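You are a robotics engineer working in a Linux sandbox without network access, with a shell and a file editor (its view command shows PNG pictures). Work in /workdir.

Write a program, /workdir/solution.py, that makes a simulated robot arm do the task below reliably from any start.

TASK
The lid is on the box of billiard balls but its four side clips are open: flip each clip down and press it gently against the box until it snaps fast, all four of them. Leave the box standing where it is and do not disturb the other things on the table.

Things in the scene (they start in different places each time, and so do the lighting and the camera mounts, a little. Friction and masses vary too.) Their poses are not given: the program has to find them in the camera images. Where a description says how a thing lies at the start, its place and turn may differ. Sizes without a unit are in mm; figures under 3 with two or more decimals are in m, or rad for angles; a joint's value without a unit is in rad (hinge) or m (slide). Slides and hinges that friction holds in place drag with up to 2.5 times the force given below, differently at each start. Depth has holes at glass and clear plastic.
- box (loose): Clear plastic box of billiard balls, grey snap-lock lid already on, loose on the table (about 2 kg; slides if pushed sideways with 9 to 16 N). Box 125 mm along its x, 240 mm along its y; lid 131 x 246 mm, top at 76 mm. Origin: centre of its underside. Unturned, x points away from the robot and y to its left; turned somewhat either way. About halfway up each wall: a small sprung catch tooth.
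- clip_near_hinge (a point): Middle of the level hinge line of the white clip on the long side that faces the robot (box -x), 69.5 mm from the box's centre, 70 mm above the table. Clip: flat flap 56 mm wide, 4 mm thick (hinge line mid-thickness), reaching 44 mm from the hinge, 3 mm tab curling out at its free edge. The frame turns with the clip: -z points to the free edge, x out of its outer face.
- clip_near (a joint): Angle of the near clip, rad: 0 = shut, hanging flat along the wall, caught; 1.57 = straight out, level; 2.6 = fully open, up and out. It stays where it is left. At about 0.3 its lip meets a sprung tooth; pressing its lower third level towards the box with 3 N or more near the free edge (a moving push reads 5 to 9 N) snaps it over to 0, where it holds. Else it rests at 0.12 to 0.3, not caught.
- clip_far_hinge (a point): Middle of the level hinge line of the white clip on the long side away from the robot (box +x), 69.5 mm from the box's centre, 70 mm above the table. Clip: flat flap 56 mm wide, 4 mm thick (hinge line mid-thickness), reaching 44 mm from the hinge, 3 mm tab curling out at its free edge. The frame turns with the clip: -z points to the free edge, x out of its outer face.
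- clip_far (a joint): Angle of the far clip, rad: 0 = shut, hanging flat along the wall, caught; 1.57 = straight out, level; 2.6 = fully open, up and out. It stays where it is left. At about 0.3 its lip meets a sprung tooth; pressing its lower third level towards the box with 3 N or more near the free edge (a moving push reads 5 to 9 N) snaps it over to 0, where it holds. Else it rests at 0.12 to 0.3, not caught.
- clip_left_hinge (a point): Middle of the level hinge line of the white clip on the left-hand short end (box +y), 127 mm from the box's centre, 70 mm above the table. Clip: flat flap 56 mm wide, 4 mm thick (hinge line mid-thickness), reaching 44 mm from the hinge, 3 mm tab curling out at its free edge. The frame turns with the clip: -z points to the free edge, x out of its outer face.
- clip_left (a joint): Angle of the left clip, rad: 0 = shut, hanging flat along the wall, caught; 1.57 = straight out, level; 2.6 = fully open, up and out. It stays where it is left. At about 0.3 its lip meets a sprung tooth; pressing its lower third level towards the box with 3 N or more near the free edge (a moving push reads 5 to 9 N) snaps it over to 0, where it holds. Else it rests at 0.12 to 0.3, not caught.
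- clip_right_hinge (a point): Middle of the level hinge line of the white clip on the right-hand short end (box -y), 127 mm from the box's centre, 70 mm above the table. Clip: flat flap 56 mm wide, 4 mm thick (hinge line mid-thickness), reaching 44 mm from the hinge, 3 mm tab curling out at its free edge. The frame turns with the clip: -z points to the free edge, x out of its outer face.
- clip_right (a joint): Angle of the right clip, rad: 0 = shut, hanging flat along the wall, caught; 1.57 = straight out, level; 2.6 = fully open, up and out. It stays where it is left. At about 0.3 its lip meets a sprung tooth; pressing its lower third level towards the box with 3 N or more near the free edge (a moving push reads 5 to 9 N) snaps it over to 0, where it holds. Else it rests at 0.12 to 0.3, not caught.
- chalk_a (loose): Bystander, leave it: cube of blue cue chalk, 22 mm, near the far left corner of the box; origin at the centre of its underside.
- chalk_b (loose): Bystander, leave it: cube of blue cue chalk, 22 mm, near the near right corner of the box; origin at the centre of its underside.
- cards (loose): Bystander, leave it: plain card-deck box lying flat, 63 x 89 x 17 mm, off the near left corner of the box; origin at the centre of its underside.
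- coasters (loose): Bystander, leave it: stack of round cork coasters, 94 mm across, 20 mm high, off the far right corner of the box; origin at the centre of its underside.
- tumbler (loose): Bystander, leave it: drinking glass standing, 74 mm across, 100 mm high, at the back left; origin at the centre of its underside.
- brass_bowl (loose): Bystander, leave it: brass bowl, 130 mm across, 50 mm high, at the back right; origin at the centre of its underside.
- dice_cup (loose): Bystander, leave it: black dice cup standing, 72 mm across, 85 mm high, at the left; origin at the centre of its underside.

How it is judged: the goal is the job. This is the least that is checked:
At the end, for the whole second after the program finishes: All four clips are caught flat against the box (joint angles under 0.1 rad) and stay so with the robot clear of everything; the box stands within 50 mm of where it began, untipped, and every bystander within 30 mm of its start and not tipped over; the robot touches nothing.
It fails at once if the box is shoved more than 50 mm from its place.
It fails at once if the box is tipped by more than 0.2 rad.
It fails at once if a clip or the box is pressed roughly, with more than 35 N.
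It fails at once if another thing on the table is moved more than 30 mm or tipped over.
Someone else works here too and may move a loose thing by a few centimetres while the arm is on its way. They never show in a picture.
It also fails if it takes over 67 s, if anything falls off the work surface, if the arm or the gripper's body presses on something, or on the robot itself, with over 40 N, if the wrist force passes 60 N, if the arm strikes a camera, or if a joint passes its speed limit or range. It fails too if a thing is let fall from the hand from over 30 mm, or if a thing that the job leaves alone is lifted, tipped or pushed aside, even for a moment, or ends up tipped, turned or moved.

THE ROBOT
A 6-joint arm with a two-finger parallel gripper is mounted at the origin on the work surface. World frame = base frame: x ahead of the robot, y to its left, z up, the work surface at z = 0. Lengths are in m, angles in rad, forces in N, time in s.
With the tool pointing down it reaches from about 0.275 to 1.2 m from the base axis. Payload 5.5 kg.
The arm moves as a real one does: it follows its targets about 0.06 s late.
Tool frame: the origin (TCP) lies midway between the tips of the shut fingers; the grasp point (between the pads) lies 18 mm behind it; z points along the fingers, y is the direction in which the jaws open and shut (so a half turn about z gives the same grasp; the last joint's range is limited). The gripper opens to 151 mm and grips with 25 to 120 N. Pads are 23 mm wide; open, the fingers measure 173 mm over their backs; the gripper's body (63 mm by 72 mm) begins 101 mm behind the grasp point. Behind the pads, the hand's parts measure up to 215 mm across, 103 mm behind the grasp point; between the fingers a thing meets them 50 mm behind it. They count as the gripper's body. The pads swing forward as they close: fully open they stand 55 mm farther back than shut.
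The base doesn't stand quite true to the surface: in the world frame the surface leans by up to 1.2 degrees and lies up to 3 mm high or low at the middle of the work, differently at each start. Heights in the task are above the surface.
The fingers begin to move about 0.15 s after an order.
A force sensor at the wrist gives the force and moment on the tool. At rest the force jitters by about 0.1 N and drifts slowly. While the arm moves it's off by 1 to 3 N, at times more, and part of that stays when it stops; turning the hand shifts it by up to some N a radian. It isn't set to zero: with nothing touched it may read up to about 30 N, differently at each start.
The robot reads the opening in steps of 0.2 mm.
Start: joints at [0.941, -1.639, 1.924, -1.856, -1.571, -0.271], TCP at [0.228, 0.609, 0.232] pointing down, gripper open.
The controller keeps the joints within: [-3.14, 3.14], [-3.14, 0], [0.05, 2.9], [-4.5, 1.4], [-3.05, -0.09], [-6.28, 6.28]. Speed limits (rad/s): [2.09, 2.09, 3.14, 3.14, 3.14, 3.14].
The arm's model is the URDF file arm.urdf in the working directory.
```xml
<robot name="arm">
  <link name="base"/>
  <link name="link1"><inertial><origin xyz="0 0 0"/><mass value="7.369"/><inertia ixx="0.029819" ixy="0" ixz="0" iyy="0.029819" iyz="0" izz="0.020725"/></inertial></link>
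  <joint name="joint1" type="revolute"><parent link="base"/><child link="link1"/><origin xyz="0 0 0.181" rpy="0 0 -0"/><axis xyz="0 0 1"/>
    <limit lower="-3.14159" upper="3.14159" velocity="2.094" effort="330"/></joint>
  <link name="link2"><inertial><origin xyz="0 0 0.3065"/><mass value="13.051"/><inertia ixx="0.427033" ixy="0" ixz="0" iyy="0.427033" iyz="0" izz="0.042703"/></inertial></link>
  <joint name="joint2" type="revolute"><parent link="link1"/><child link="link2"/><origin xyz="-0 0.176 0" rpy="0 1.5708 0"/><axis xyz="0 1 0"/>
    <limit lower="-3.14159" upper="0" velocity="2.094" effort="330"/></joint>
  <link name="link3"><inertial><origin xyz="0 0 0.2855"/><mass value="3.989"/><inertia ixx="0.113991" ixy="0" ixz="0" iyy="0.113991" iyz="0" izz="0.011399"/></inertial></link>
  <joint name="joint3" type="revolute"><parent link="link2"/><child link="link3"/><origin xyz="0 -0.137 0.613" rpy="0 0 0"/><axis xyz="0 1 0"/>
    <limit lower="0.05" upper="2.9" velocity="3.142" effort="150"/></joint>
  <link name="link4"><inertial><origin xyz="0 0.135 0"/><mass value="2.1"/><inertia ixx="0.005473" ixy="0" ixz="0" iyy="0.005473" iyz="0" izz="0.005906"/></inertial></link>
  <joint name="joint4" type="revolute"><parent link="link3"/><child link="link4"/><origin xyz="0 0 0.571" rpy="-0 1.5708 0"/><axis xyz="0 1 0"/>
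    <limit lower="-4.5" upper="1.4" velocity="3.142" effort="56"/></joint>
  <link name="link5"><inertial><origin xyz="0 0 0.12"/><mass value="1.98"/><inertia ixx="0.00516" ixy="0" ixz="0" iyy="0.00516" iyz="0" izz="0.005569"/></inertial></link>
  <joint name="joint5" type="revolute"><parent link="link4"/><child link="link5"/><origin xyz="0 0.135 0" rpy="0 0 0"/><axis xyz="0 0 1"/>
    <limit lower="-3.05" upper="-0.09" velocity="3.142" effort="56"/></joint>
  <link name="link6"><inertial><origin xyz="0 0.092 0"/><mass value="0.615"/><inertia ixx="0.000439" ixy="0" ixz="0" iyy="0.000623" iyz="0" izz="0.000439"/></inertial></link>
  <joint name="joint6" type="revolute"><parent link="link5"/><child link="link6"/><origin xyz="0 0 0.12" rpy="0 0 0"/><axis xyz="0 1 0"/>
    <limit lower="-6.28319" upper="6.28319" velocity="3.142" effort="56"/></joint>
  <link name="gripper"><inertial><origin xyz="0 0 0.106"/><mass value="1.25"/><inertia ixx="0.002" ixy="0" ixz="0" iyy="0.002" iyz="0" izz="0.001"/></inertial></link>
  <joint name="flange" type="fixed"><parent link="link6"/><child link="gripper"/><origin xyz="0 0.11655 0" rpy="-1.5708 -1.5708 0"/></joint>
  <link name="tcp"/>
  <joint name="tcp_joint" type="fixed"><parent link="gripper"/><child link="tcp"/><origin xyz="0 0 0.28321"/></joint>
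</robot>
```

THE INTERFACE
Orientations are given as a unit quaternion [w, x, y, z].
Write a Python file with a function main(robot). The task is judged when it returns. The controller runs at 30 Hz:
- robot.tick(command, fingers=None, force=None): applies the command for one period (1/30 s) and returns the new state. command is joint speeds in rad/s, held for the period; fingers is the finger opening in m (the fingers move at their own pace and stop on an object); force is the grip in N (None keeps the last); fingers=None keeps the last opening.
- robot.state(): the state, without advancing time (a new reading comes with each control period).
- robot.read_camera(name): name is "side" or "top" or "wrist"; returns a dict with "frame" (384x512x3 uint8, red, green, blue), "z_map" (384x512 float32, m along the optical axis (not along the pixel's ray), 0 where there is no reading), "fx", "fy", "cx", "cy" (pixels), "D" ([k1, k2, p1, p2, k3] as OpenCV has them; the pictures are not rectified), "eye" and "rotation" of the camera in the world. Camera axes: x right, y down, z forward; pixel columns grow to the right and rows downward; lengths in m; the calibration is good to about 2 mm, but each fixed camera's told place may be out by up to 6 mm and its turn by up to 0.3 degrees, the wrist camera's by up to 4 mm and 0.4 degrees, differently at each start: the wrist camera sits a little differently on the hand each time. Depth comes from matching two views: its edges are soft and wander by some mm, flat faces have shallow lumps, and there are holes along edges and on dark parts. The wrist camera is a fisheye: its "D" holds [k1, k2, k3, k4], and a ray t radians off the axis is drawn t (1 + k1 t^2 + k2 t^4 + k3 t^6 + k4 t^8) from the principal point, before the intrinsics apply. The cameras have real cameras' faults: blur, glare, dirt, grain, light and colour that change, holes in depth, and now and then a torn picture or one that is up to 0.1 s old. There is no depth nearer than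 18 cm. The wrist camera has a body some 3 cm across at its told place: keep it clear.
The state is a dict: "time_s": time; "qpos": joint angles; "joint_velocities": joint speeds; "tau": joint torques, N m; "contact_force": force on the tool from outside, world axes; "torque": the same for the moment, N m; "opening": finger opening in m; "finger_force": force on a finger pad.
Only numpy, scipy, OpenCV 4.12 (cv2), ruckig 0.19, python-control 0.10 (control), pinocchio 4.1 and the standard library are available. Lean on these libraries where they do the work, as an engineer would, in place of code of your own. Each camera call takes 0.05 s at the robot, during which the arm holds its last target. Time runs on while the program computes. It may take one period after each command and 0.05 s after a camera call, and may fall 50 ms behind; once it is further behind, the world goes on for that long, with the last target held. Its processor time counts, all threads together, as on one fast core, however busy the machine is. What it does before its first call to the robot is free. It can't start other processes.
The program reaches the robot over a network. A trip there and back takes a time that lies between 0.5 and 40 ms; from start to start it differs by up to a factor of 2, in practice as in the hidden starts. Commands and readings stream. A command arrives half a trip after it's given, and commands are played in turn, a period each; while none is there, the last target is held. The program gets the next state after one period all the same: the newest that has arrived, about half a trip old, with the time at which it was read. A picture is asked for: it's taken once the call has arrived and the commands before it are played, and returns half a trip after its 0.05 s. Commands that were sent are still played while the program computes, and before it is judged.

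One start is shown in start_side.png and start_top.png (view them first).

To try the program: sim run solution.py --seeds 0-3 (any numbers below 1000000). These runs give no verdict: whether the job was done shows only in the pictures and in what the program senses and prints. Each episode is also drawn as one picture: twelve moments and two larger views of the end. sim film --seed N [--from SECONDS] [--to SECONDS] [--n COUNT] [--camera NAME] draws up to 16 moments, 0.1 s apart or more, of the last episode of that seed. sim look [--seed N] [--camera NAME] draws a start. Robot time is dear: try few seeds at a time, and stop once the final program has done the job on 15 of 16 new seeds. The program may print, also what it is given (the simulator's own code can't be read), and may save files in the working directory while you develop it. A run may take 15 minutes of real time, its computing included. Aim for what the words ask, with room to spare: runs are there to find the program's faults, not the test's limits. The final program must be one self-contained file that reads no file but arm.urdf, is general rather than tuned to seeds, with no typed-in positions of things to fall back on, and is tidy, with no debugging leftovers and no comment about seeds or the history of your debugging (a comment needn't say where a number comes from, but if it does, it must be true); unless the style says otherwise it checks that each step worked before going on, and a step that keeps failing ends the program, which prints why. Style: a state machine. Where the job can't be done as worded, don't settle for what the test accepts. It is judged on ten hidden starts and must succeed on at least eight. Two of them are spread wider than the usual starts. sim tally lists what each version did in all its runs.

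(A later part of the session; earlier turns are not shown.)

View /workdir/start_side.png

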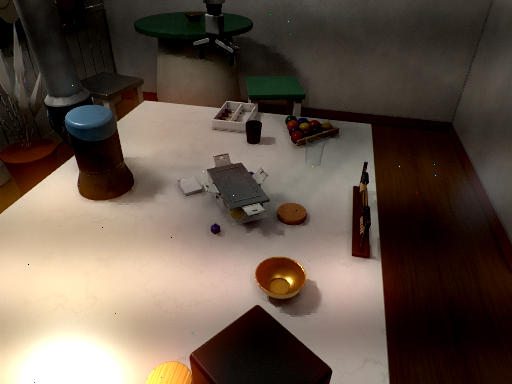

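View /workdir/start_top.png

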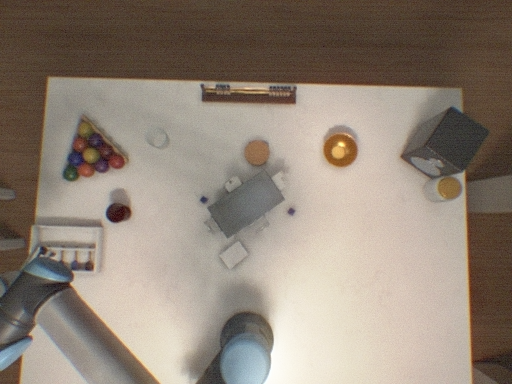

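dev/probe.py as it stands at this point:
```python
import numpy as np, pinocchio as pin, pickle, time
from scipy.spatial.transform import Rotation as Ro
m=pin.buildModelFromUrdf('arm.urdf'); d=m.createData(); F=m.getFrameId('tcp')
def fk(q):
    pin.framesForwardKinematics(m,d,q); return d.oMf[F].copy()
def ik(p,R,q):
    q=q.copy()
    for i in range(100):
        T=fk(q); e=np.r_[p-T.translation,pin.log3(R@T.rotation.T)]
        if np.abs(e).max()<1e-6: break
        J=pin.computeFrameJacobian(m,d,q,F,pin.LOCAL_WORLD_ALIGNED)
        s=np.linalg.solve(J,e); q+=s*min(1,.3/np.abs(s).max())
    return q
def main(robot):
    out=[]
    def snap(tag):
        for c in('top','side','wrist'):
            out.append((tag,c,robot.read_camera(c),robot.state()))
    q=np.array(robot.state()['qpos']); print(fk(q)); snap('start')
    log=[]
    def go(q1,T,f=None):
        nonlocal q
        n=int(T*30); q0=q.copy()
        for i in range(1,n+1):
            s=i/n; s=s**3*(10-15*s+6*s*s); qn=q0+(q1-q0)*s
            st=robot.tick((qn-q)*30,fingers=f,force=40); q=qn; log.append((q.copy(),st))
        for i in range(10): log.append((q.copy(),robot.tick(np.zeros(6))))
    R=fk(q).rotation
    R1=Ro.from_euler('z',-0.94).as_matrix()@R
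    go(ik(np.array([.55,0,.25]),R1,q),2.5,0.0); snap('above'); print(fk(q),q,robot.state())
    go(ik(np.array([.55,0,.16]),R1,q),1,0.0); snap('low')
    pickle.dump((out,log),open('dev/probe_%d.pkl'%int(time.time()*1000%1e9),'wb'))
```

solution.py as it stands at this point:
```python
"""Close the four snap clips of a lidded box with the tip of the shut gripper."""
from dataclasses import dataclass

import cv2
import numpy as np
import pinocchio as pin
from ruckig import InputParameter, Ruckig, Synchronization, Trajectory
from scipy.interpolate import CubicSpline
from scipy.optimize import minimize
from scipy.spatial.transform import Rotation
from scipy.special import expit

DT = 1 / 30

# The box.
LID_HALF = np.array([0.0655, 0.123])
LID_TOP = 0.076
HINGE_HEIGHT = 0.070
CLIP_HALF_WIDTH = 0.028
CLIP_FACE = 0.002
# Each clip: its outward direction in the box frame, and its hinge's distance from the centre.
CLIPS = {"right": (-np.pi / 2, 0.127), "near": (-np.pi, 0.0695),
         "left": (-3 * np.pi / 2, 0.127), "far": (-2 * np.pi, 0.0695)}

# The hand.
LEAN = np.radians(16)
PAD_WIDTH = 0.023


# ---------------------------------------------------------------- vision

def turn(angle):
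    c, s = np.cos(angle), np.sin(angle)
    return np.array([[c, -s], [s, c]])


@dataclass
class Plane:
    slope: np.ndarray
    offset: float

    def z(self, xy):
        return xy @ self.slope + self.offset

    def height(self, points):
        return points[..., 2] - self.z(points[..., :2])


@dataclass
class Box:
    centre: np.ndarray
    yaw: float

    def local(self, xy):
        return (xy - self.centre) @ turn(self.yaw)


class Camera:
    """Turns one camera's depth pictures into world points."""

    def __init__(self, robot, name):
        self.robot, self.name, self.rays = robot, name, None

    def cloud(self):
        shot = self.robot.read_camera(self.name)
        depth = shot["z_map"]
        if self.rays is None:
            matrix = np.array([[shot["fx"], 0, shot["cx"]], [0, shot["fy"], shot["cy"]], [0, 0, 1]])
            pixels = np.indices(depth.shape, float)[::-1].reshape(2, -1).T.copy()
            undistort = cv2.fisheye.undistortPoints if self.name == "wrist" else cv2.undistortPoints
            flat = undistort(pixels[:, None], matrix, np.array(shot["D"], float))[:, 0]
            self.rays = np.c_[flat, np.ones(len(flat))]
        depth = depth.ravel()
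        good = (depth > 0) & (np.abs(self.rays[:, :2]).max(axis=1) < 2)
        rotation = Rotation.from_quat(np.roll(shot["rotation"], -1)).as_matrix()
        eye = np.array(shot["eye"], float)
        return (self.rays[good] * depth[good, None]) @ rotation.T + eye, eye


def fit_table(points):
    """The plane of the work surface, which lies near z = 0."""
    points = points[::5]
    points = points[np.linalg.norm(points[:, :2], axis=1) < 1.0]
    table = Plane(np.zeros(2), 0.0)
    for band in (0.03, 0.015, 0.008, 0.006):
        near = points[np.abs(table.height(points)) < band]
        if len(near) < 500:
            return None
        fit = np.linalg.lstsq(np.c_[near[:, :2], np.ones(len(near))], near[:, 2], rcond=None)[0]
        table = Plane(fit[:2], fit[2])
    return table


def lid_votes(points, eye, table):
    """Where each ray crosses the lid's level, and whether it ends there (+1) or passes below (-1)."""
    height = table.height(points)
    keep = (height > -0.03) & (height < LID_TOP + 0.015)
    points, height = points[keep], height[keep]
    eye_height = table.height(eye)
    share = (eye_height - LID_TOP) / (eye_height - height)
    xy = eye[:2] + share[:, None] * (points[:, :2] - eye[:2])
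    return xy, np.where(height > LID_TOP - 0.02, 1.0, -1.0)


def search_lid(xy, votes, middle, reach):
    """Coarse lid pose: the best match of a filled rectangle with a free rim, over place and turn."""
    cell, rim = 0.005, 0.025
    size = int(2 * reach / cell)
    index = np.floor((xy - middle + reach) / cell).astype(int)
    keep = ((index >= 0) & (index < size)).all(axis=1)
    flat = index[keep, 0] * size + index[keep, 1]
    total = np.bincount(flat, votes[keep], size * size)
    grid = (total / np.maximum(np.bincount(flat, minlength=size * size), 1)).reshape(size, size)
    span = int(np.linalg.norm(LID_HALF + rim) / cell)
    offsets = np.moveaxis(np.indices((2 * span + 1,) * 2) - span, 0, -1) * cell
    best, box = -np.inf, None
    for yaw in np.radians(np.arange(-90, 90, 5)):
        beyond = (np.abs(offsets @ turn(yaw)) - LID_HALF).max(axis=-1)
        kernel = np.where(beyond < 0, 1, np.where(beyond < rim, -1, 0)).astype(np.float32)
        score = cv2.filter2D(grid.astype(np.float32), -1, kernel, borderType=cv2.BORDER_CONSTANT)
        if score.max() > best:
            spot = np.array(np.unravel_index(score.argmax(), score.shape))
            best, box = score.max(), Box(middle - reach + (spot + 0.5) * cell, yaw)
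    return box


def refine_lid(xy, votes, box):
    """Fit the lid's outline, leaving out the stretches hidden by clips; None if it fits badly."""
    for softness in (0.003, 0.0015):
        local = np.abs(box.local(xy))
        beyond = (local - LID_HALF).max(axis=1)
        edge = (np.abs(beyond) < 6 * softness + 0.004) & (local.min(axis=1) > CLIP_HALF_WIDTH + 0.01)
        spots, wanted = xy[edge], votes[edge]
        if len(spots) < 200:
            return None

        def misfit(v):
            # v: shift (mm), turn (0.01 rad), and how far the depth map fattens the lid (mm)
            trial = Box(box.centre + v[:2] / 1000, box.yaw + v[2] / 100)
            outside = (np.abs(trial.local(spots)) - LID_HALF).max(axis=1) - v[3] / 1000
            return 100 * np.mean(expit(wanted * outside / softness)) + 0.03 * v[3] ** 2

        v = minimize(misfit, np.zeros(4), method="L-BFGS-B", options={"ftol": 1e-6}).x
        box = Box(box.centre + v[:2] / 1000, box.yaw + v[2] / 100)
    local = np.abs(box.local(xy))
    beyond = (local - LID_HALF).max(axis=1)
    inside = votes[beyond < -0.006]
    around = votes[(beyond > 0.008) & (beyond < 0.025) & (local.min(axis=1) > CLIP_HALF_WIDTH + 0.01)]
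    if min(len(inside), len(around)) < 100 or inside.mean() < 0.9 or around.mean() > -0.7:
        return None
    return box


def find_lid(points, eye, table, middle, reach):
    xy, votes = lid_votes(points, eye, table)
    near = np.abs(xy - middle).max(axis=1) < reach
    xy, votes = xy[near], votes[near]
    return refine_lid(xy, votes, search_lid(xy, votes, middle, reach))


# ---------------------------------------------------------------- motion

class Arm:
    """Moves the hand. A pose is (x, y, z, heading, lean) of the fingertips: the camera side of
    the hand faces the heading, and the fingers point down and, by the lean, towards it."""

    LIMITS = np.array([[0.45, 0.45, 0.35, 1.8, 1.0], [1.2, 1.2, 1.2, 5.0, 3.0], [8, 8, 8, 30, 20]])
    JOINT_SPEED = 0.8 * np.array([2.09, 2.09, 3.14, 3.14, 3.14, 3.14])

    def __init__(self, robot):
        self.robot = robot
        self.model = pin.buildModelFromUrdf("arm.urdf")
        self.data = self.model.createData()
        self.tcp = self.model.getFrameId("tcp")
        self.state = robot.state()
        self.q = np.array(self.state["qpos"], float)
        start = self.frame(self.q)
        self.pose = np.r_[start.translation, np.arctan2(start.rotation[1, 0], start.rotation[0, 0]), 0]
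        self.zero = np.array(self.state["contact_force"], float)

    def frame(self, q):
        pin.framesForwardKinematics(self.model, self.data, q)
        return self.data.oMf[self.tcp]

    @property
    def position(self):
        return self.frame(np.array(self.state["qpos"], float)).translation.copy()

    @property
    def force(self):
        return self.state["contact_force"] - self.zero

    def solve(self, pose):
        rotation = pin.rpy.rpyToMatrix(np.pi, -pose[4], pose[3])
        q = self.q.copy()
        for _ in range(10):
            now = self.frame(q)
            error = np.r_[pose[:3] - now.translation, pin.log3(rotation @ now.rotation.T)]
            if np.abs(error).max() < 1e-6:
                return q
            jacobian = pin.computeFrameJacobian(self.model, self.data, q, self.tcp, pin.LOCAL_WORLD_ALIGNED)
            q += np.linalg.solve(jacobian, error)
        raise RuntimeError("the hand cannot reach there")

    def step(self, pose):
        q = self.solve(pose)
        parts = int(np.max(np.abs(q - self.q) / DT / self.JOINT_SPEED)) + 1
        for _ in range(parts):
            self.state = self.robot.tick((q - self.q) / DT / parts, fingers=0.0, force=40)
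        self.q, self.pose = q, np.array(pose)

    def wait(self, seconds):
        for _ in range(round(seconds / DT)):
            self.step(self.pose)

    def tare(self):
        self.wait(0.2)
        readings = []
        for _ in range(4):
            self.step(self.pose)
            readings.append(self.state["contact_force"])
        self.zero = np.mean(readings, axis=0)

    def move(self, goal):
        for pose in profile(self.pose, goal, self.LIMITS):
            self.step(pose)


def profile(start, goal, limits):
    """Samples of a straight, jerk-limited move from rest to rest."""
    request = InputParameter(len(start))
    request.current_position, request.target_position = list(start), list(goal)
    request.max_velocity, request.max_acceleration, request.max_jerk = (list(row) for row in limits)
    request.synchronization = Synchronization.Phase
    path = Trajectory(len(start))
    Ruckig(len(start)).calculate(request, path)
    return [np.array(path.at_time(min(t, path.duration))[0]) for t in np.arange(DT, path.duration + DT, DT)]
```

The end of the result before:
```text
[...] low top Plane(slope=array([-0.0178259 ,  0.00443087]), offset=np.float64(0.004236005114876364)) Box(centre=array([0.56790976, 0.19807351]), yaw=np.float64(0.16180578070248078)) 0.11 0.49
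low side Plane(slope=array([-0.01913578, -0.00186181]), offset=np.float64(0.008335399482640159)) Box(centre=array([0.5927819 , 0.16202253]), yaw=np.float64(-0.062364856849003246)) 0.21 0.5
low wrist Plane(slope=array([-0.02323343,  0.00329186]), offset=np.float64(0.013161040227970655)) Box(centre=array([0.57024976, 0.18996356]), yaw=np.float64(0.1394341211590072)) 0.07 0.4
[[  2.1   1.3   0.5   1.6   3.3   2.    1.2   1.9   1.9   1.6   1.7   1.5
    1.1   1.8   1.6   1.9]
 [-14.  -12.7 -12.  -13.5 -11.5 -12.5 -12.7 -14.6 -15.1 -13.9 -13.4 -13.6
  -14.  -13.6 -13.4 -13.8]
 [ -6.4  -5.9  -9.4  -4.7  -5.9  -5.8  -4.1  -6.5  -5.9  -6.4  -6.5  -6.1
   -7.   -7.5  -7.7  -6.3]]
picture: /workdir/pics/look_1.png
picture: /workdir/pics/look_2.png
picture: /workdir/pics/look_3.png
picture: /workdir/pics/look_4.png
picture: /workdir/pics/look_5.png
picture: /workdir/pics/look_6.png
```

```bash
cd /workdir; python -c "
import cv2,numpy as np
I=[cv2.resize(cv2.imread(f'pics/look_{i}.png'),(512,384)) for i in range(1,7)]
cv2.imwrite('/tmp/a.png',np.vstack([np.hstack(I[:3]),np.hstack(I[3:])]))"
```

View /tmp/a.png

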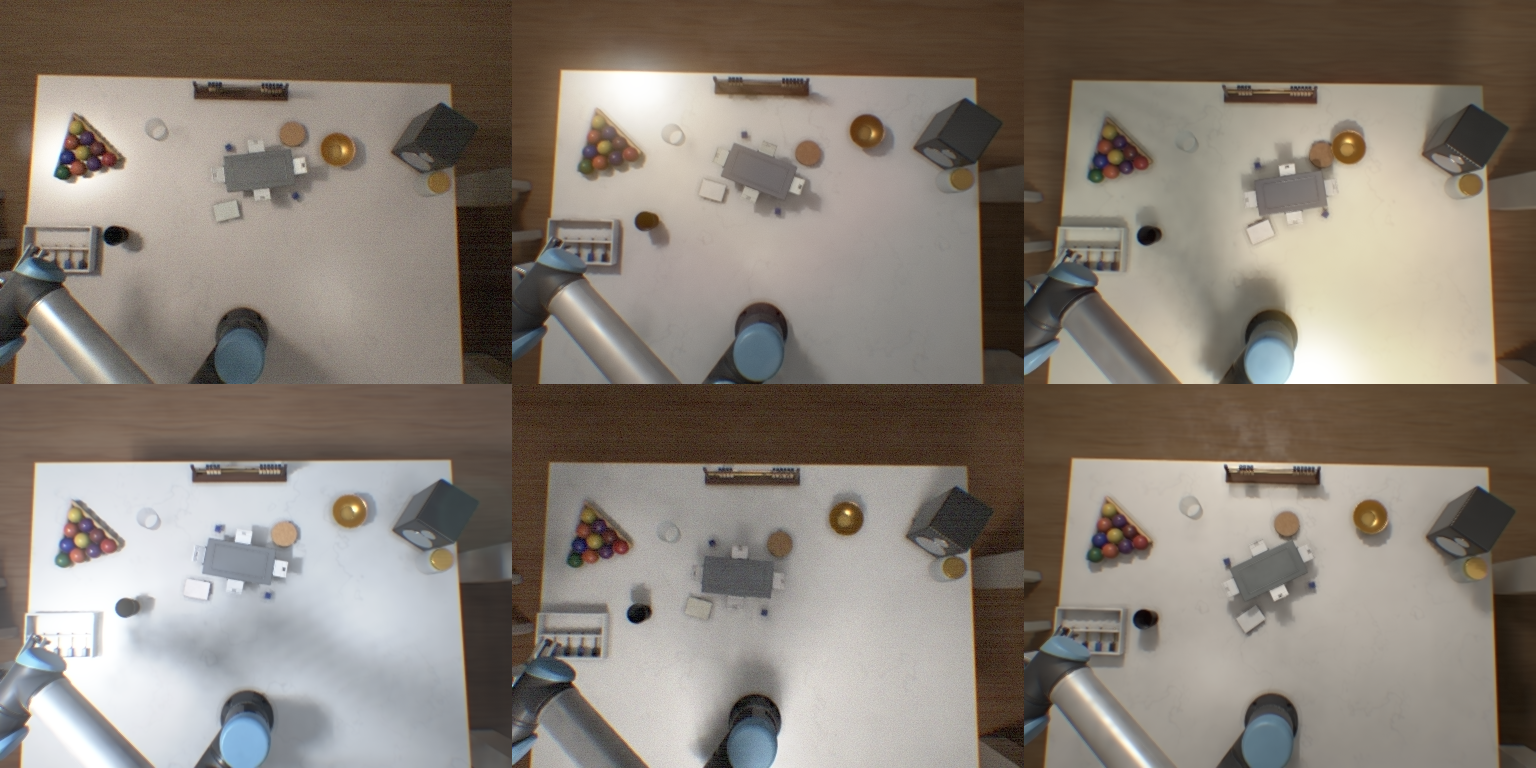

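```bash
cd /workdir; cat >> solution.py <<'E'


# ---------------------------------------------------------------- the job

# Places of the fingertips' box-side edge, as (out from the hinge, up from the table).
LOOK = (0.020, 0.135)
OVER_LID = (-0.034, 0.100)
SWEEP = np.array([(-0.034, 0.100), (-0.018, 0.099), (-0.002, 0.092), (0.009, 0.078), (0.016, 0.063),
                  (0.020, 0.050), (0.020, 0.041), (0.017, 0.036)])
PRESS_HEIGHT = 0.035
CLEAR = (0.018, 0.045)


class Job:
    def __init__(self, robot):
        self.arm = Arm(robot)
        self.top, self.wrist = Camera(robot, "top"), Camera(robot, "wrist")
        self.todo = list(CLIPS)

    def outward(self):
        return turn(self.box.yaw + CLIPS[self.todo[0]][0])[:, 0]

    def pose(self, out, up):
        angle, hinge = CLIPS[self.todo[0]]
        xy = self.box.centre + (hinge + out + PAD_WIDTH / 2 * np.cos(LEAN)) * self.outward()
        z = self.table.z(xy) + up - PAD_WIDTH / 2 * np.sin(LEAN)
        return np.r_[xy, z, self.box.yaw + angle + np.pi, LEAN]

    def run(self):
        arm = self.arm
        points, eye = self.top.cloud()
        self.table = fit_table(points)
        self.box = find_lid(points, eye, self.table, np.array([0.6, 0]), 0.65)
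        print(self.box)
        first = True
        while self.todo:
            arm.move(self.pose(*LOOK))
            arm.wait(0.25)
            for _ in range(2):
                points, eye = self.wrist.cloud()
                self.box = find_lid(points, eye, fit_table(points), self.box.centre, 0.22)
                print(self.todo[0], arm.state["time_s"], self.box)
            arm.move(self.pose(OVER_LID[0], LOOK[1]))
            arm.move(self.pose(*OVER_LID))
            arm.tare()
            if first:
                for p in profile([0.1], [0.07], [[0.015], [0.2], [3]]):
                    arm.step(self.pose(OVER_LID[0], p[0]))
                    if arm.force[2] > 3:
                        break
                err = self.table.height(arm.position) - PAD_WIDTH / 2 * np.sin(LEAN) - LID_TOP
                print("lid", err, arm.force)
                arm.move(self.pose(*OVER_LID))
                self.table.offset += err
                arm.move(self.pose(*OVER_LID))
                first = False
            s = np.r_[0, np.cumsum(np.linalg.norm(np.diff(SWEEP, axis=0), axis=1))]
            curve = CubicSpline(s, SWEEP, bc_type="natural")
            self.arm.robot.mark("sweep", self)
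            for p in profile([0], [s[-1]], [[0.07], [0.3], [3]]):
                arm.step(self.pose(*curve(p[0])))
                if np.linalg.norm(arm.force) > 15:
                    raise RuntimeError("blocked")
            arm.wait(0.3)
            for rep in range(2):
                start = 0.017
                for p in profile([start], [-0.005], [[0.012], [0.15], [2]]):
                    arm.step(self.pose(p[0], PRESS_HEIGHT))
                    if arm.force[:2] @ self.outward() > 11:
                        break
                arm.wait(0.3)
                arm.move(self.pose(0.017, PRESS_HEIGHT))
                arm.wait(0.3)
            self.arm.robot.mark("end", self)
            arm.move(self.pose(*LOOK))
            self.todo.pop(0)


def main(robot):
    Job(robot).run()
E
cat > dev/rec.py <<'E'
import sys,pickle,time,types,traceback,numpy as np
S=types.ModuleType('S'); sys.modules['S']=S
exec(compile(open('solution.py').read(),'solution.py','exec'),S.__dict__)
class P:
    def __init__(s,r): s.r=r; s.log=[]; s.ims=[]; s.marks=[]
    def state(s): return s.r.state()
    def tick(s,*a,**k):
        st=s.r.tick(*a,**k); s.log.append(st); return st
    def read_camera(s,n):
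        im=s.r.read_camera(n); s.ims.append((n,len(s.log),im)); return im
    def mark(s,tag,j): s.marks.append((tag,len(s.log),j.todo[0],j.pose(0,0),j.outward()))
def main(robot):
    p=P(robot)
    try: S.main(p)
    except Exception: traceback.print_exc(file=sys.stdout)
    n='dev/rec_%d.pkl'%int(time.time()*1000%1e9); print(n)
    pickle.dump((p.log,p.ims,p.marks),open(n,'wb'))
E
cat > dev/pl.py <<'E'
import sys,pickle,numpy as np; sys.path.insert(0,'dev'); from probe import fk
import matplotlib; matplotlib.use('Agg'); import matplotlib.pyplot as plt
fs=sys.argv[1:]
fig,ax=plt.subplots(2*len(fs),4,figsize=(20,8*len(fs)))
for k,f in enumerate(fs):
  log,ims,marks=pickle.load(open(f,'rb'))
  for j,(a,b) in enumerate(list(zip(marks[::2],marks[1::2]))[:4]):
    L=log[a[1]:b[1]]; t=np.array([s['time_s'] for s in L]); F=np.array([s['contact_force'] for s in L]); F-=F[:3].mean(0)
    p=np.array([fk(s['qpos']).translation for s in L])-a[3][:3]; r=p[:,:2]@a[4]*1e3; fr=F[:,:2]@a[4]
    A=ax[2*k,j];A.plot(t,fr,label='Fr');A.plot(t,F[:,2],label='Fz');A.plot(t,r/2,label='r/2');A.plot(t,p[:,2]*100,label='z cm');A.set_ylim(-5,16);A.grid();A.set_title(a[2]);A.legend()
    m=p[:,2]<.038; ax[2*k+1,j].plot(r[m],fr[m],'.-');ax[2*k+1,j].grid()
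plt.tight_layout();plt.savefig('/tmp/a.png',dpi=90)
E
sim run dev/rec.py --seeds 0-0; python dev/pl.py $(ls -t dev/rec_*.pkl | head -1)
```

View /tmp/a.png

```text
seed 0: ran (33.6 s, 0.3 s of it while the program computed)
  peaks (forces smoothed over 0.04 s; joint_speed as a share of its limit): {'wrist_N': 23.07, 'joint_speed': 0.68}
  printed:
    Box(centre=array([ 0.55392456, -0.15793042]), yaw=np.float64(0.3339665252790528))
    right 3.0583 Box(centre=array([ 0.55117535, -0.16229538]), yaw=np.float64(0.3462867421513003))
    right 3.0583 Box(centre=array([ 0.55153115, -0.16209612]), yaw=np.float64(0.3454339308795293))
    lid -0.0011871168126686982 [-2.54819661  2.8051652  13.82813584]
    near 17.3583 Box(centre=array([ 0.54701968, -0.15924718]), yaw=np.float64(0.344880070342108))
    near 17.3583 Box(centre=array([ 0.54675645, -0.15912648]), yaw=np.float64(0.3442503867261611))
    left 29.6083 Box(centre=array([ 0.54829714, -0.15394811]), yaw=np.float64(0.3426769074210517))
    left 29.6083 Box(centre=array([ 0.54763115, -0.15314566]), yaw=np.float64(0.3464691243775369))
    Traceback (most recent call last):
      File "/workdir/dev/rec.py", line 14, in main
        try: S.main(p)
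             ~~~~~~^^^
      File "solution.py", line 317, in main
        Job(robot).run()
        ~~~~~~~~~~~~~~^^
      File "solution.py", line 300, in run
        raise RuntimeError("blocked")
    RuntimeError: blocked
    dev/rec_214334542.pkl
seed 0 drawn, picture: /workdir/pics/film_3_0.png
1 run
```

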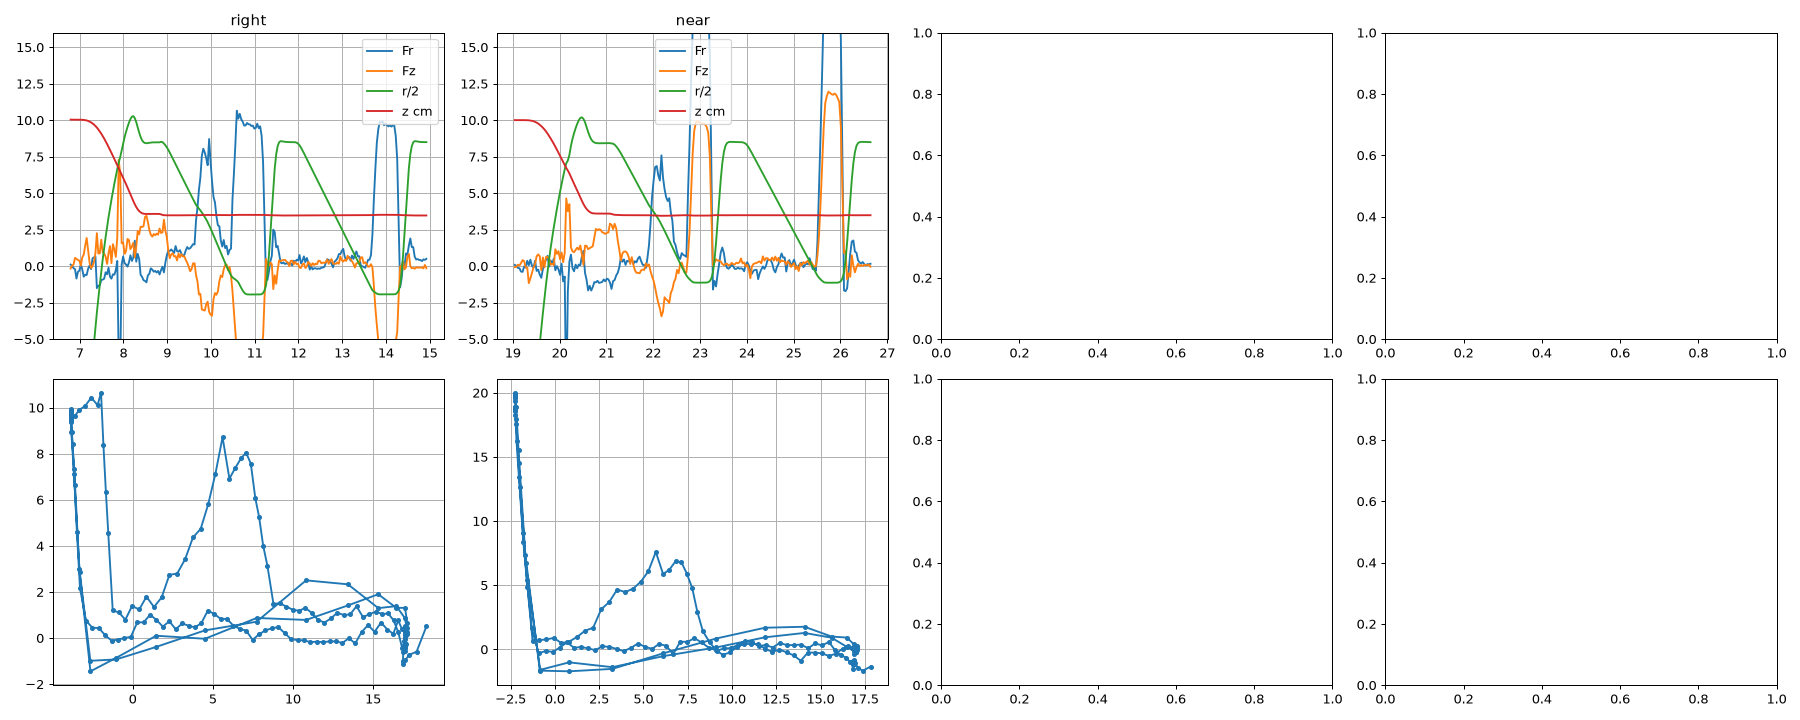

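```bash
cd /workdir; python - <<'E'
s=open('solution.py').read()
s=s[:s.index('# ---------------------------------------------------------------- the job')]
s=s.replace('''"""Close the four snap clips of a lidded box with the tip of the shut gripper."""
from dataclasses import dataclass
''','''"""Close the four snap clips of a lidded box with the tips of the shut gripper.

The top camera finds the box. For each clip the wrist camera finds it afresh, the fingertips fold
the clip down and press it home, and the wrist force tells whether it snapped. `Job` is the state
machine.
"""
from collections import Counter
from dataclasses import dataclass
''')
s=s.replace('''DT = 1 / 30
''','''DT = 1 / 30
LAST_START = 57.0       # s; no clip is begun later than this
TRIES = 3
''')
s=s.replace('''CLIP_FACE = 0.002
''','''CLIP_FACE = 0.002       # the shut clip's outer face, out from the hinge
''')
s=s.replace('''LEAN = np.radians(16)
PAD_WIDTH = 0.023
''','''LEAN = np.radians(16)   # away from the box, so that only the fingertips meet the clip
PAD_WIDTH = 0.023

# Places of the fingertips' box-side edge, as (out from the hinge, up from the table).
LOOK = (0.020, 0.135)
OVERVIEW = (0.070, 0.170)
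GAUGE_OUT = -0.065
# Two strokes, so that the fingertips never slide along the clip into its curled tab: the first
# lays the clip about level, the second comes down on the tab from above and folds the clip under.
FLIP = np.array([(-0.034, 0.100), (-0.018, 0.097), (-0.005, 0.089), (0.003, 0.083), (0.011, 0.093),
                 (0.023, 0.095), (0.029, 0.082), (0.030, 0.066), (0.027, 0.052), (0.022, 0.0405)])
# The press sinks a little, as the clip's face does, so that pad friction does not lift the box.
PRESS_SLOPE = 0.3

# Forces, N.
TOUCH = 2.5
PRESS_LIMIT = 13.0
BLOCKED = 10.0


class Failure(Exception):
    """The job cannot go on."""
''')
s=s.replace('RuntimeError("the hand','Failure("the hand')
s=s.replace('''        return (xy - self.centre) @ turn(self.yaw)
''','''        return (xy - self.centre) @ turn(self.yaw)

    def outward(self, clip):
        return turn(self.yaw + CLIPS[clip][0])[:, 0]

    def distance(self, other):
        """About how far the lid's corners lie apart in the two poses."""
        return np.linalg.norm(self.centre - other.centre) + abs(self.yaw - other.yaw) * LID_HALF[1]
''')
s=s.replace('''    return refine_lid(xy, votes, search_lid(xy, votes, middle, reach))
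''','''    return refine_lid(xy, votes, search_lid(xy, votes, middle, reach))


def sticks_out(points, table, box, clip):
    """Whether something is seen where the clip would be if it were open."""
    offset = (points[:, :2] - box.centre) @ turn(box.yaw + CLIPS[clip][0])
    out, height = offset[:, 0] - CLIPS[clip][1], table.height(points)
    zone = (out > 0.012) & (out < 0.04) & (np.abs(offset[:, 1]) < CLIP_HALF_WIDTH)
    return np.count_nonzero(zone & (height > 0.055) & (height < 0.115)) > 30
''')
s=s.replace('''    LIMITS = np.array([[0.45, 0.45, 0.35, 1.8, 1.0], [1.2, 1.2, 1.2, 5.0, 3.0], [8, 8, 8, 30, 20]])
''','''    # Speed, acceleration and jerk of each part of the pose.
    LIMITS = np.array([[0.45, 0.45, 0.35, 1.8, 1.0], [1.2, 1.2, 1.2, 5.0, 3.0], [8, 8, 8, 30, 20]])
''')
s=s.replace('''        self.wait(0.2)
        readings''','''        self.wait(0.17)
        readings''')
s=s.replace('''    def move(self, goal):
        for pose in profile(self.pose, goal, self.LIMITS):
            self.step(pose)
''','''    def move(self, goal):
        for pose in profile(self.pose, goal, self.LIMITS):
            self.step(pose)

    def follow(self, poses, limit):
        """Go through the poses; stop and return False if the force passes the limit."""
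        for pose in poses:
            self.step(pose)
            if np.linalg.norm(self.force) > limit:
                return False
        return True

    def move_gently(self, goal):
        return self.follow(profile(self.pose, goal, self.LIMITS * [[0.25], [0.5], [0.5]]), BLOCKED)
''')
s+='''# ---------------------------------------------------------------- the job

class Job:
    """The state machine: each state is a method that returns the next state, or None at the end."""

    def __init__(self, robot):
        self.arm = Arm(robot)
        self.top, self.wrist = Camera(robot, "top"), Camera(robot, "wrist")
        self.todo = list(CLIPS)
        self.setbacks = Counter()
        self.table = self.box = None
        self.gauged = False
        self.face_errors = []   # how far outside its expected place each snapped clip was felt

    def run(self):
        state = self.survey
        while state:
            state = state()

    # -- helpers

    @property
    def clip(self):
        return self.todo[0]

    def pose(self, out, up, clip=None):
        """The hand's pose that puts the fingertips' box-side edge at a place by the clip."""
        clip = clip or self.clip
        angle, hinge = CLIPS[clip]
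        if self.face_errors:
            out = out + np.median(self.face_errors)
        xy = self.box.centre + (hinge + out + PAD_WIDTH / 2 * np.cos(LEAN)) * self.box.outward(clip)
        z = self.table.z(xy) + up - PAD_WIDTH / 2 * np.sin(LEAN)
        return np.r_[xy, z, self.box.yaw + angle + np.pi, LEAN]

    def press_pose(self, out):
        return self.pose(out, FLIP[-1, 1] - PRESS_SLOPE * (FLIP[-1, 0] - max(out, -0.004)))

    def measured_out(self):
        return (self.arm.position - self.pose(0, 0)[:3])[:2] @ self.box.outward(self.clip)

    def view(self):
        """A wrist picture that shows the lid, as (points, table, box), or None."""
        for _ in range(TRIES):
            points, eye = self.wrist.cloud()
            table = fit_table(points)
            box = table and find_lid(points, eye, table, self.box.centre, 0.24)
            if box:
                box.yaw += np.pi * np.round((self.box.yaw - box.yaw) / np.pi)
                return points, table, box
        return None

    def setback(self, step, why):
        print(f"{self.arm.state['time_s']:.1f} s, {step}: {why}")
        self.setbacks[step] += 1
        if self.setbacks[step] >= TRIES:
            raise Failure(f"{step} failed {TRIES} times, the last time because {why}")

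    def rise(self):
        pose = self.arm.pose.copy()
        pose[2] = max(pose[2], self.table.z(pose[:2]) + LOOK[1])
        self.arm.move(pose)

    def retry(self, step, why):
        self.rise()
        self.setback(f"{step} ({self.clip} clip)", why)
        return self.look

    # -- states

    def survey(self):
        """Find the table and the box with the top camera."""
        points, eye = self.top.cloud()
        self.table = fit_table(points)
        if self.table:
            surface = points[np.abs(self.table.height(points)) < 0.01, :2]
            low, high = np.percentile(surface, [1, 99], axis=0)
            self.box = find_lid(points, eye, self.table, (low + high) / 2, (high - low).max() / 2)
        if self.box:
            return self.look
        self.setback("survey", "the top camera shows no lid")
        self.arm.wait(0.5)
        return self.survey

    def look(self):
        """Hover over the next clip and find the box from there."""
        if self.arm.state["time_s"] > LAST_START:
            raise Failure("time is running out")
        self.arm.move(self.pose(*LOOK))
        self.arm.wait(0.27)
        views = [self.view(), self.view()]
        if not all(views):
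            self.arm.move(self.pose(*OVERVIEW))
            self.arm.wait(0.27)
            views = [self.view(), self.view()]
        if not all(views):
            return self.retry("look", "the wrist camera shows no lid")
        first, second = views[0][2], views[1][2]
        if first.distance(second) > 0.006:
            self.box = second
            return self.retry("look", "two pictures disagree")
        before = self.box
        self.box = Box((first.centre + second.centre) / 2, (first.yaw + second.yaw) / 2)
        if self.box.distance(before) > 0.03:
            print(f"The box is {1000 * self.box.distance(before):.0f} mm from where it was seen.")
            return self.look
        return self.enter if self.gauged else self.gauge

    def gauge(self):
        """Touch the lid once, which gives heights better than the cameras do."""
        drop = PAD_WIDTH * np.sin(LEAN)     # the fingertips' outer edge is the lower one
        above = self.pose(GAUGE_OUT, LID_TOP + drop + 0.013)
        self.arm.move(self.pose(GAUGE_OUT, LOOK[1]))
        if not self.arm.move_gently(above):
            return self.retry("gauge", "the way down to the lid is blocked")
        self.arm.tare()
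        descent = (above - [0, 0, depth, 0, 0] for depth in np.arange(0, 0.026, 0.008 * DT))
        if self.arm.follow(descent, TOUCH):
            return self.retry("gauge", "the lid was not felt")
        self.table.offset += self.table.height(self.arm.position) - drop / 2 - LID_TOP
        self.gauged = True
        self.arm.move(self.pose(GAUGE_OUT, FLIP[0, 1]))
        return self.enter

    def enter(self):
        """Put the fingertips behind the open clip and make sure that the box is still there."""
        if self.arm.pose[2] > self.pose(*FLIP[0])[2] + 0.01:
            self.arm.move(self.pose(FLIP[0, 0], LOOK[1] - 0.005))
        if not self.arm.move_gently(self.pose(*FLIP[0])):
            return self.retry("enter", "the way behind the clip is blocked")
        self.arm.tare()
        view = self.view()
        if view and view[2].distance(self.box) > 0.01:
            self.box = view[2]
            return self.retry("enter", "the box has moved")
        return self.flip

    def flip(self):
        """Fold the clip down to just short of its tooth."""
        length = np.r_[0, np.cumsum(np.linalg.norm(np.diff(FLIP, axis=0), axis=1))]
        curve = CubicSpline(length, FLIP, bc_type="natural")
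        stations = profile([0], [length[-1]], [[0.075], [0.3], [3]])
        if not self.arm.follow((self.pose(*curve(s[0])) for s in stations), BLOCKED):
            return self.retry("flip", "the fingertips met too much resistance")
        return self.press

    def press(self):
        """Push the clip in slowly. A snap is felt as a rise in force, a fall, and then the wall."""
        self.arm.tare()
        outward = self.box.outward(self.clip)
        out, push, peak = FLIP[-1, 0], 0.0, 0.0
        met = trough = None
        firm = False
        while out > -0.012 and not firm:
            if met is None:
                speed = 0.010
            else:
                speed = 0.004 if trough is not None or push > 9 else 0.007
            out -= speed * DT
            self.arm.step(self.press_pose(out))
            push, at = self.arm.force[:2] @ outward, self.measured_out()
            peak = max(peak, push)
            if met is None:
                met = at if push > TOUCH else None
            elif trough is not None:
                trough = min(trough, push)
                firm = push > trough + TOUCH
            elif push < 0.5 * peak and met - at > 0.003:
                trough = push
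            else:
                firm = push > PRESS_LIMIT or met - at > 0.012
            firm = firm or np.linalg.norm(self.arm.force) > 1.5 * PRESS_LIMIT
        self.arm.move(self.press_pose(out + 0.008))
        self.arm.move(self.pose(*LOOK))

        if firm and trough is not None and 0.006 < met - at < 0.018:
            print(f"The {self.clip} clip snapped at {peak:.1f} N.")
            self.face_errors.append(at - CLIP_FACE + np.median(self.face_errors or [0]))
        elif firm and trough is None and self.face_errors and met is not None and abs(met - CLIP_FACE) < 0.004:
            print(f"The {self.clip} clip is already flat against the wall.")
        else:
            self.setback(f"press ({self.clip} clip)", "no snap was felt")
            self.todo.append(self.clip)
        self.last = self.todo.pop(0)
        return self.look if self.todo else self.inspect

    def inspect(self):
        """Stand clear and see that no clip sticks out."""
        self.arm.move(self.pose(*OVERVIEW, self.last))
        self.arm.wait(0.27)
        view = self.view()
        if not view:
            self.setback("inspect", "the wrist camera shows no lid")
            return self.inspect
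        self.box = view[2]
        self.todo = [clip for clip in CLIPS if sticks_out(*view, clip)]
        if self.todo:
            self.setback("inspect", f"still open: {', '.join(self.todo)}")
            return self.look
        print("All four clips are shut.")
        return None


def main(robot):
    job = Job(robot)
    try:
        job.run()
    except Failure as failure:
        print(f"Stopped: {failure}. Clips not done: {', '.join(job.todo) or 'none'}.")
'''
open('solution.py','w').write(s)
r=open('dev/rec.py').read()
r=r.replace('''    p=P(robot)
''','''    p=P(robot)
    f0,p0,v0=S.Job.flip,S.Job.press,S.Job.view
    def flip(j):
        p.mark('flip',j); r=f0(j)
        if r!=j.press: p.marks.append(('end',len(p.log)))
        return r
    def press(j):
        r=p0(j); p.marks.append(('end',len(p.log))); print('   t %.1f'%j.arm.state['time_s'],np.round(np.array(j.face_errors)*1e3,1)); return r
    def view(j):
        v=v0(j); print('   view %.1f'%j.arm.state['time_s'],v and (np.round(v[2].centre*1e3,1),round(float(v[2].yaw),3),''.join(c[0] if S.sticks_out(*v,c) else '-' for c in S.CLIPS))); return v
    S.Job.flip,S.Job.press,S.Job.view=flip,press,view
''')
open('dev/rec.py','w').write(r)
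E
sed -i 's/m=p\[:,2\]<.038/m=p[:,2]<.043/' dev/pl.py
sim run dev/rec.py --seeds 0-1; python dev/pl.py $(ls -t dev/rec_*.pkl | head -2)
```

View /tmp/a.png

```text
seed 0: ran (9.58 s, 0.23 s of it while the program computed)
  peaks (forces smoothed over 0.04 s; joint_speed as a share of its limit): {'wrist_N': 6.42, 'joint_speed': 0.64}
  printed:
       view 3.1 (array([ 551.6, -163.1]), 0.344, 'rnlf')
       view 3.1 (array([ 551.6, -162.5]), 0.346, 'rnl-')
       view 8.2 (array([ 551.3, -163. ]), 0.346, '-nlf')
    Traceback (most recent call last):
      File "/workdir/dev/rec.py", line 24, in main
        try: S.main(p)
             ~~~~~~^^^
      File "solution.py", line 501, in main
        job.run()
        ~~~~~~~^^
      File "solution.py", line 312, in run
        state = state()
      File "/workdir/dev/rec.py", line 16, in flip
        p.mark('flip',j); r=f0(j)
        ~~~~~~^^^^^^^^^^
      File "/workdir/dev/rec.py", line 11, in mark
        def mark(s,tag,j): s.marks.append((tag,len(s.log),j.todo[0],j.pose(0,0),j.outward()))
                                                                                ^^^^^^^^^
    AttributeError: 'Job' object has no attribute 'outward'
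    dev/rec_214500598.pkl
seed 1: ran (8.01 s, 0.24 s of it while the program computed)
  peaks (forces smoothed over 0.04 s; joint_speed as a share of its limit): {'wrist_N': 9.18, 'joint_speed': 0.63}
  printed:
       view 2.3 (array([569.9, 187.1]), 0.145, 'rnlf')
       view 2.3 (array([569.7, 187.5]), 0.143, 'rnlf')
       view 6.7 (array([569.6, 187.4]), 0.144, '-nlf')
    Traceback (most recent call last):
      File "/workdir/dev/rec.py", line 24, in main
        try: S.main(p)
             ~~~~~~^^^
      File "solution.py", line 501, in main
        job.run()
        ~~~~~~~^^
      File "solution.py", line 312, in run
        state = state()
      File "/workdir/dev/rec.py", line 16, in flip
        p.mark('flip',j); r=f0(j)
        ~~~~~~^^^^^^^^^^
      File "/workdir/dev/rec.py", line 11, in mark
        def mark(s,tag,j): s.marks.append((tag,len(s.log),j.todo[0],j.pose(0,0),j.outward()))
                                                                                ^^^^^^^^^
    AttributeError: 'Job' object has no attribute 'outward'
    dev/rec_214500184.pkl
seed 0 drawn, picture: /workdir/pics/film_5_0.png
seed 1 drawn, picture: /workdir/pics/film_5_1.png
2 run
```

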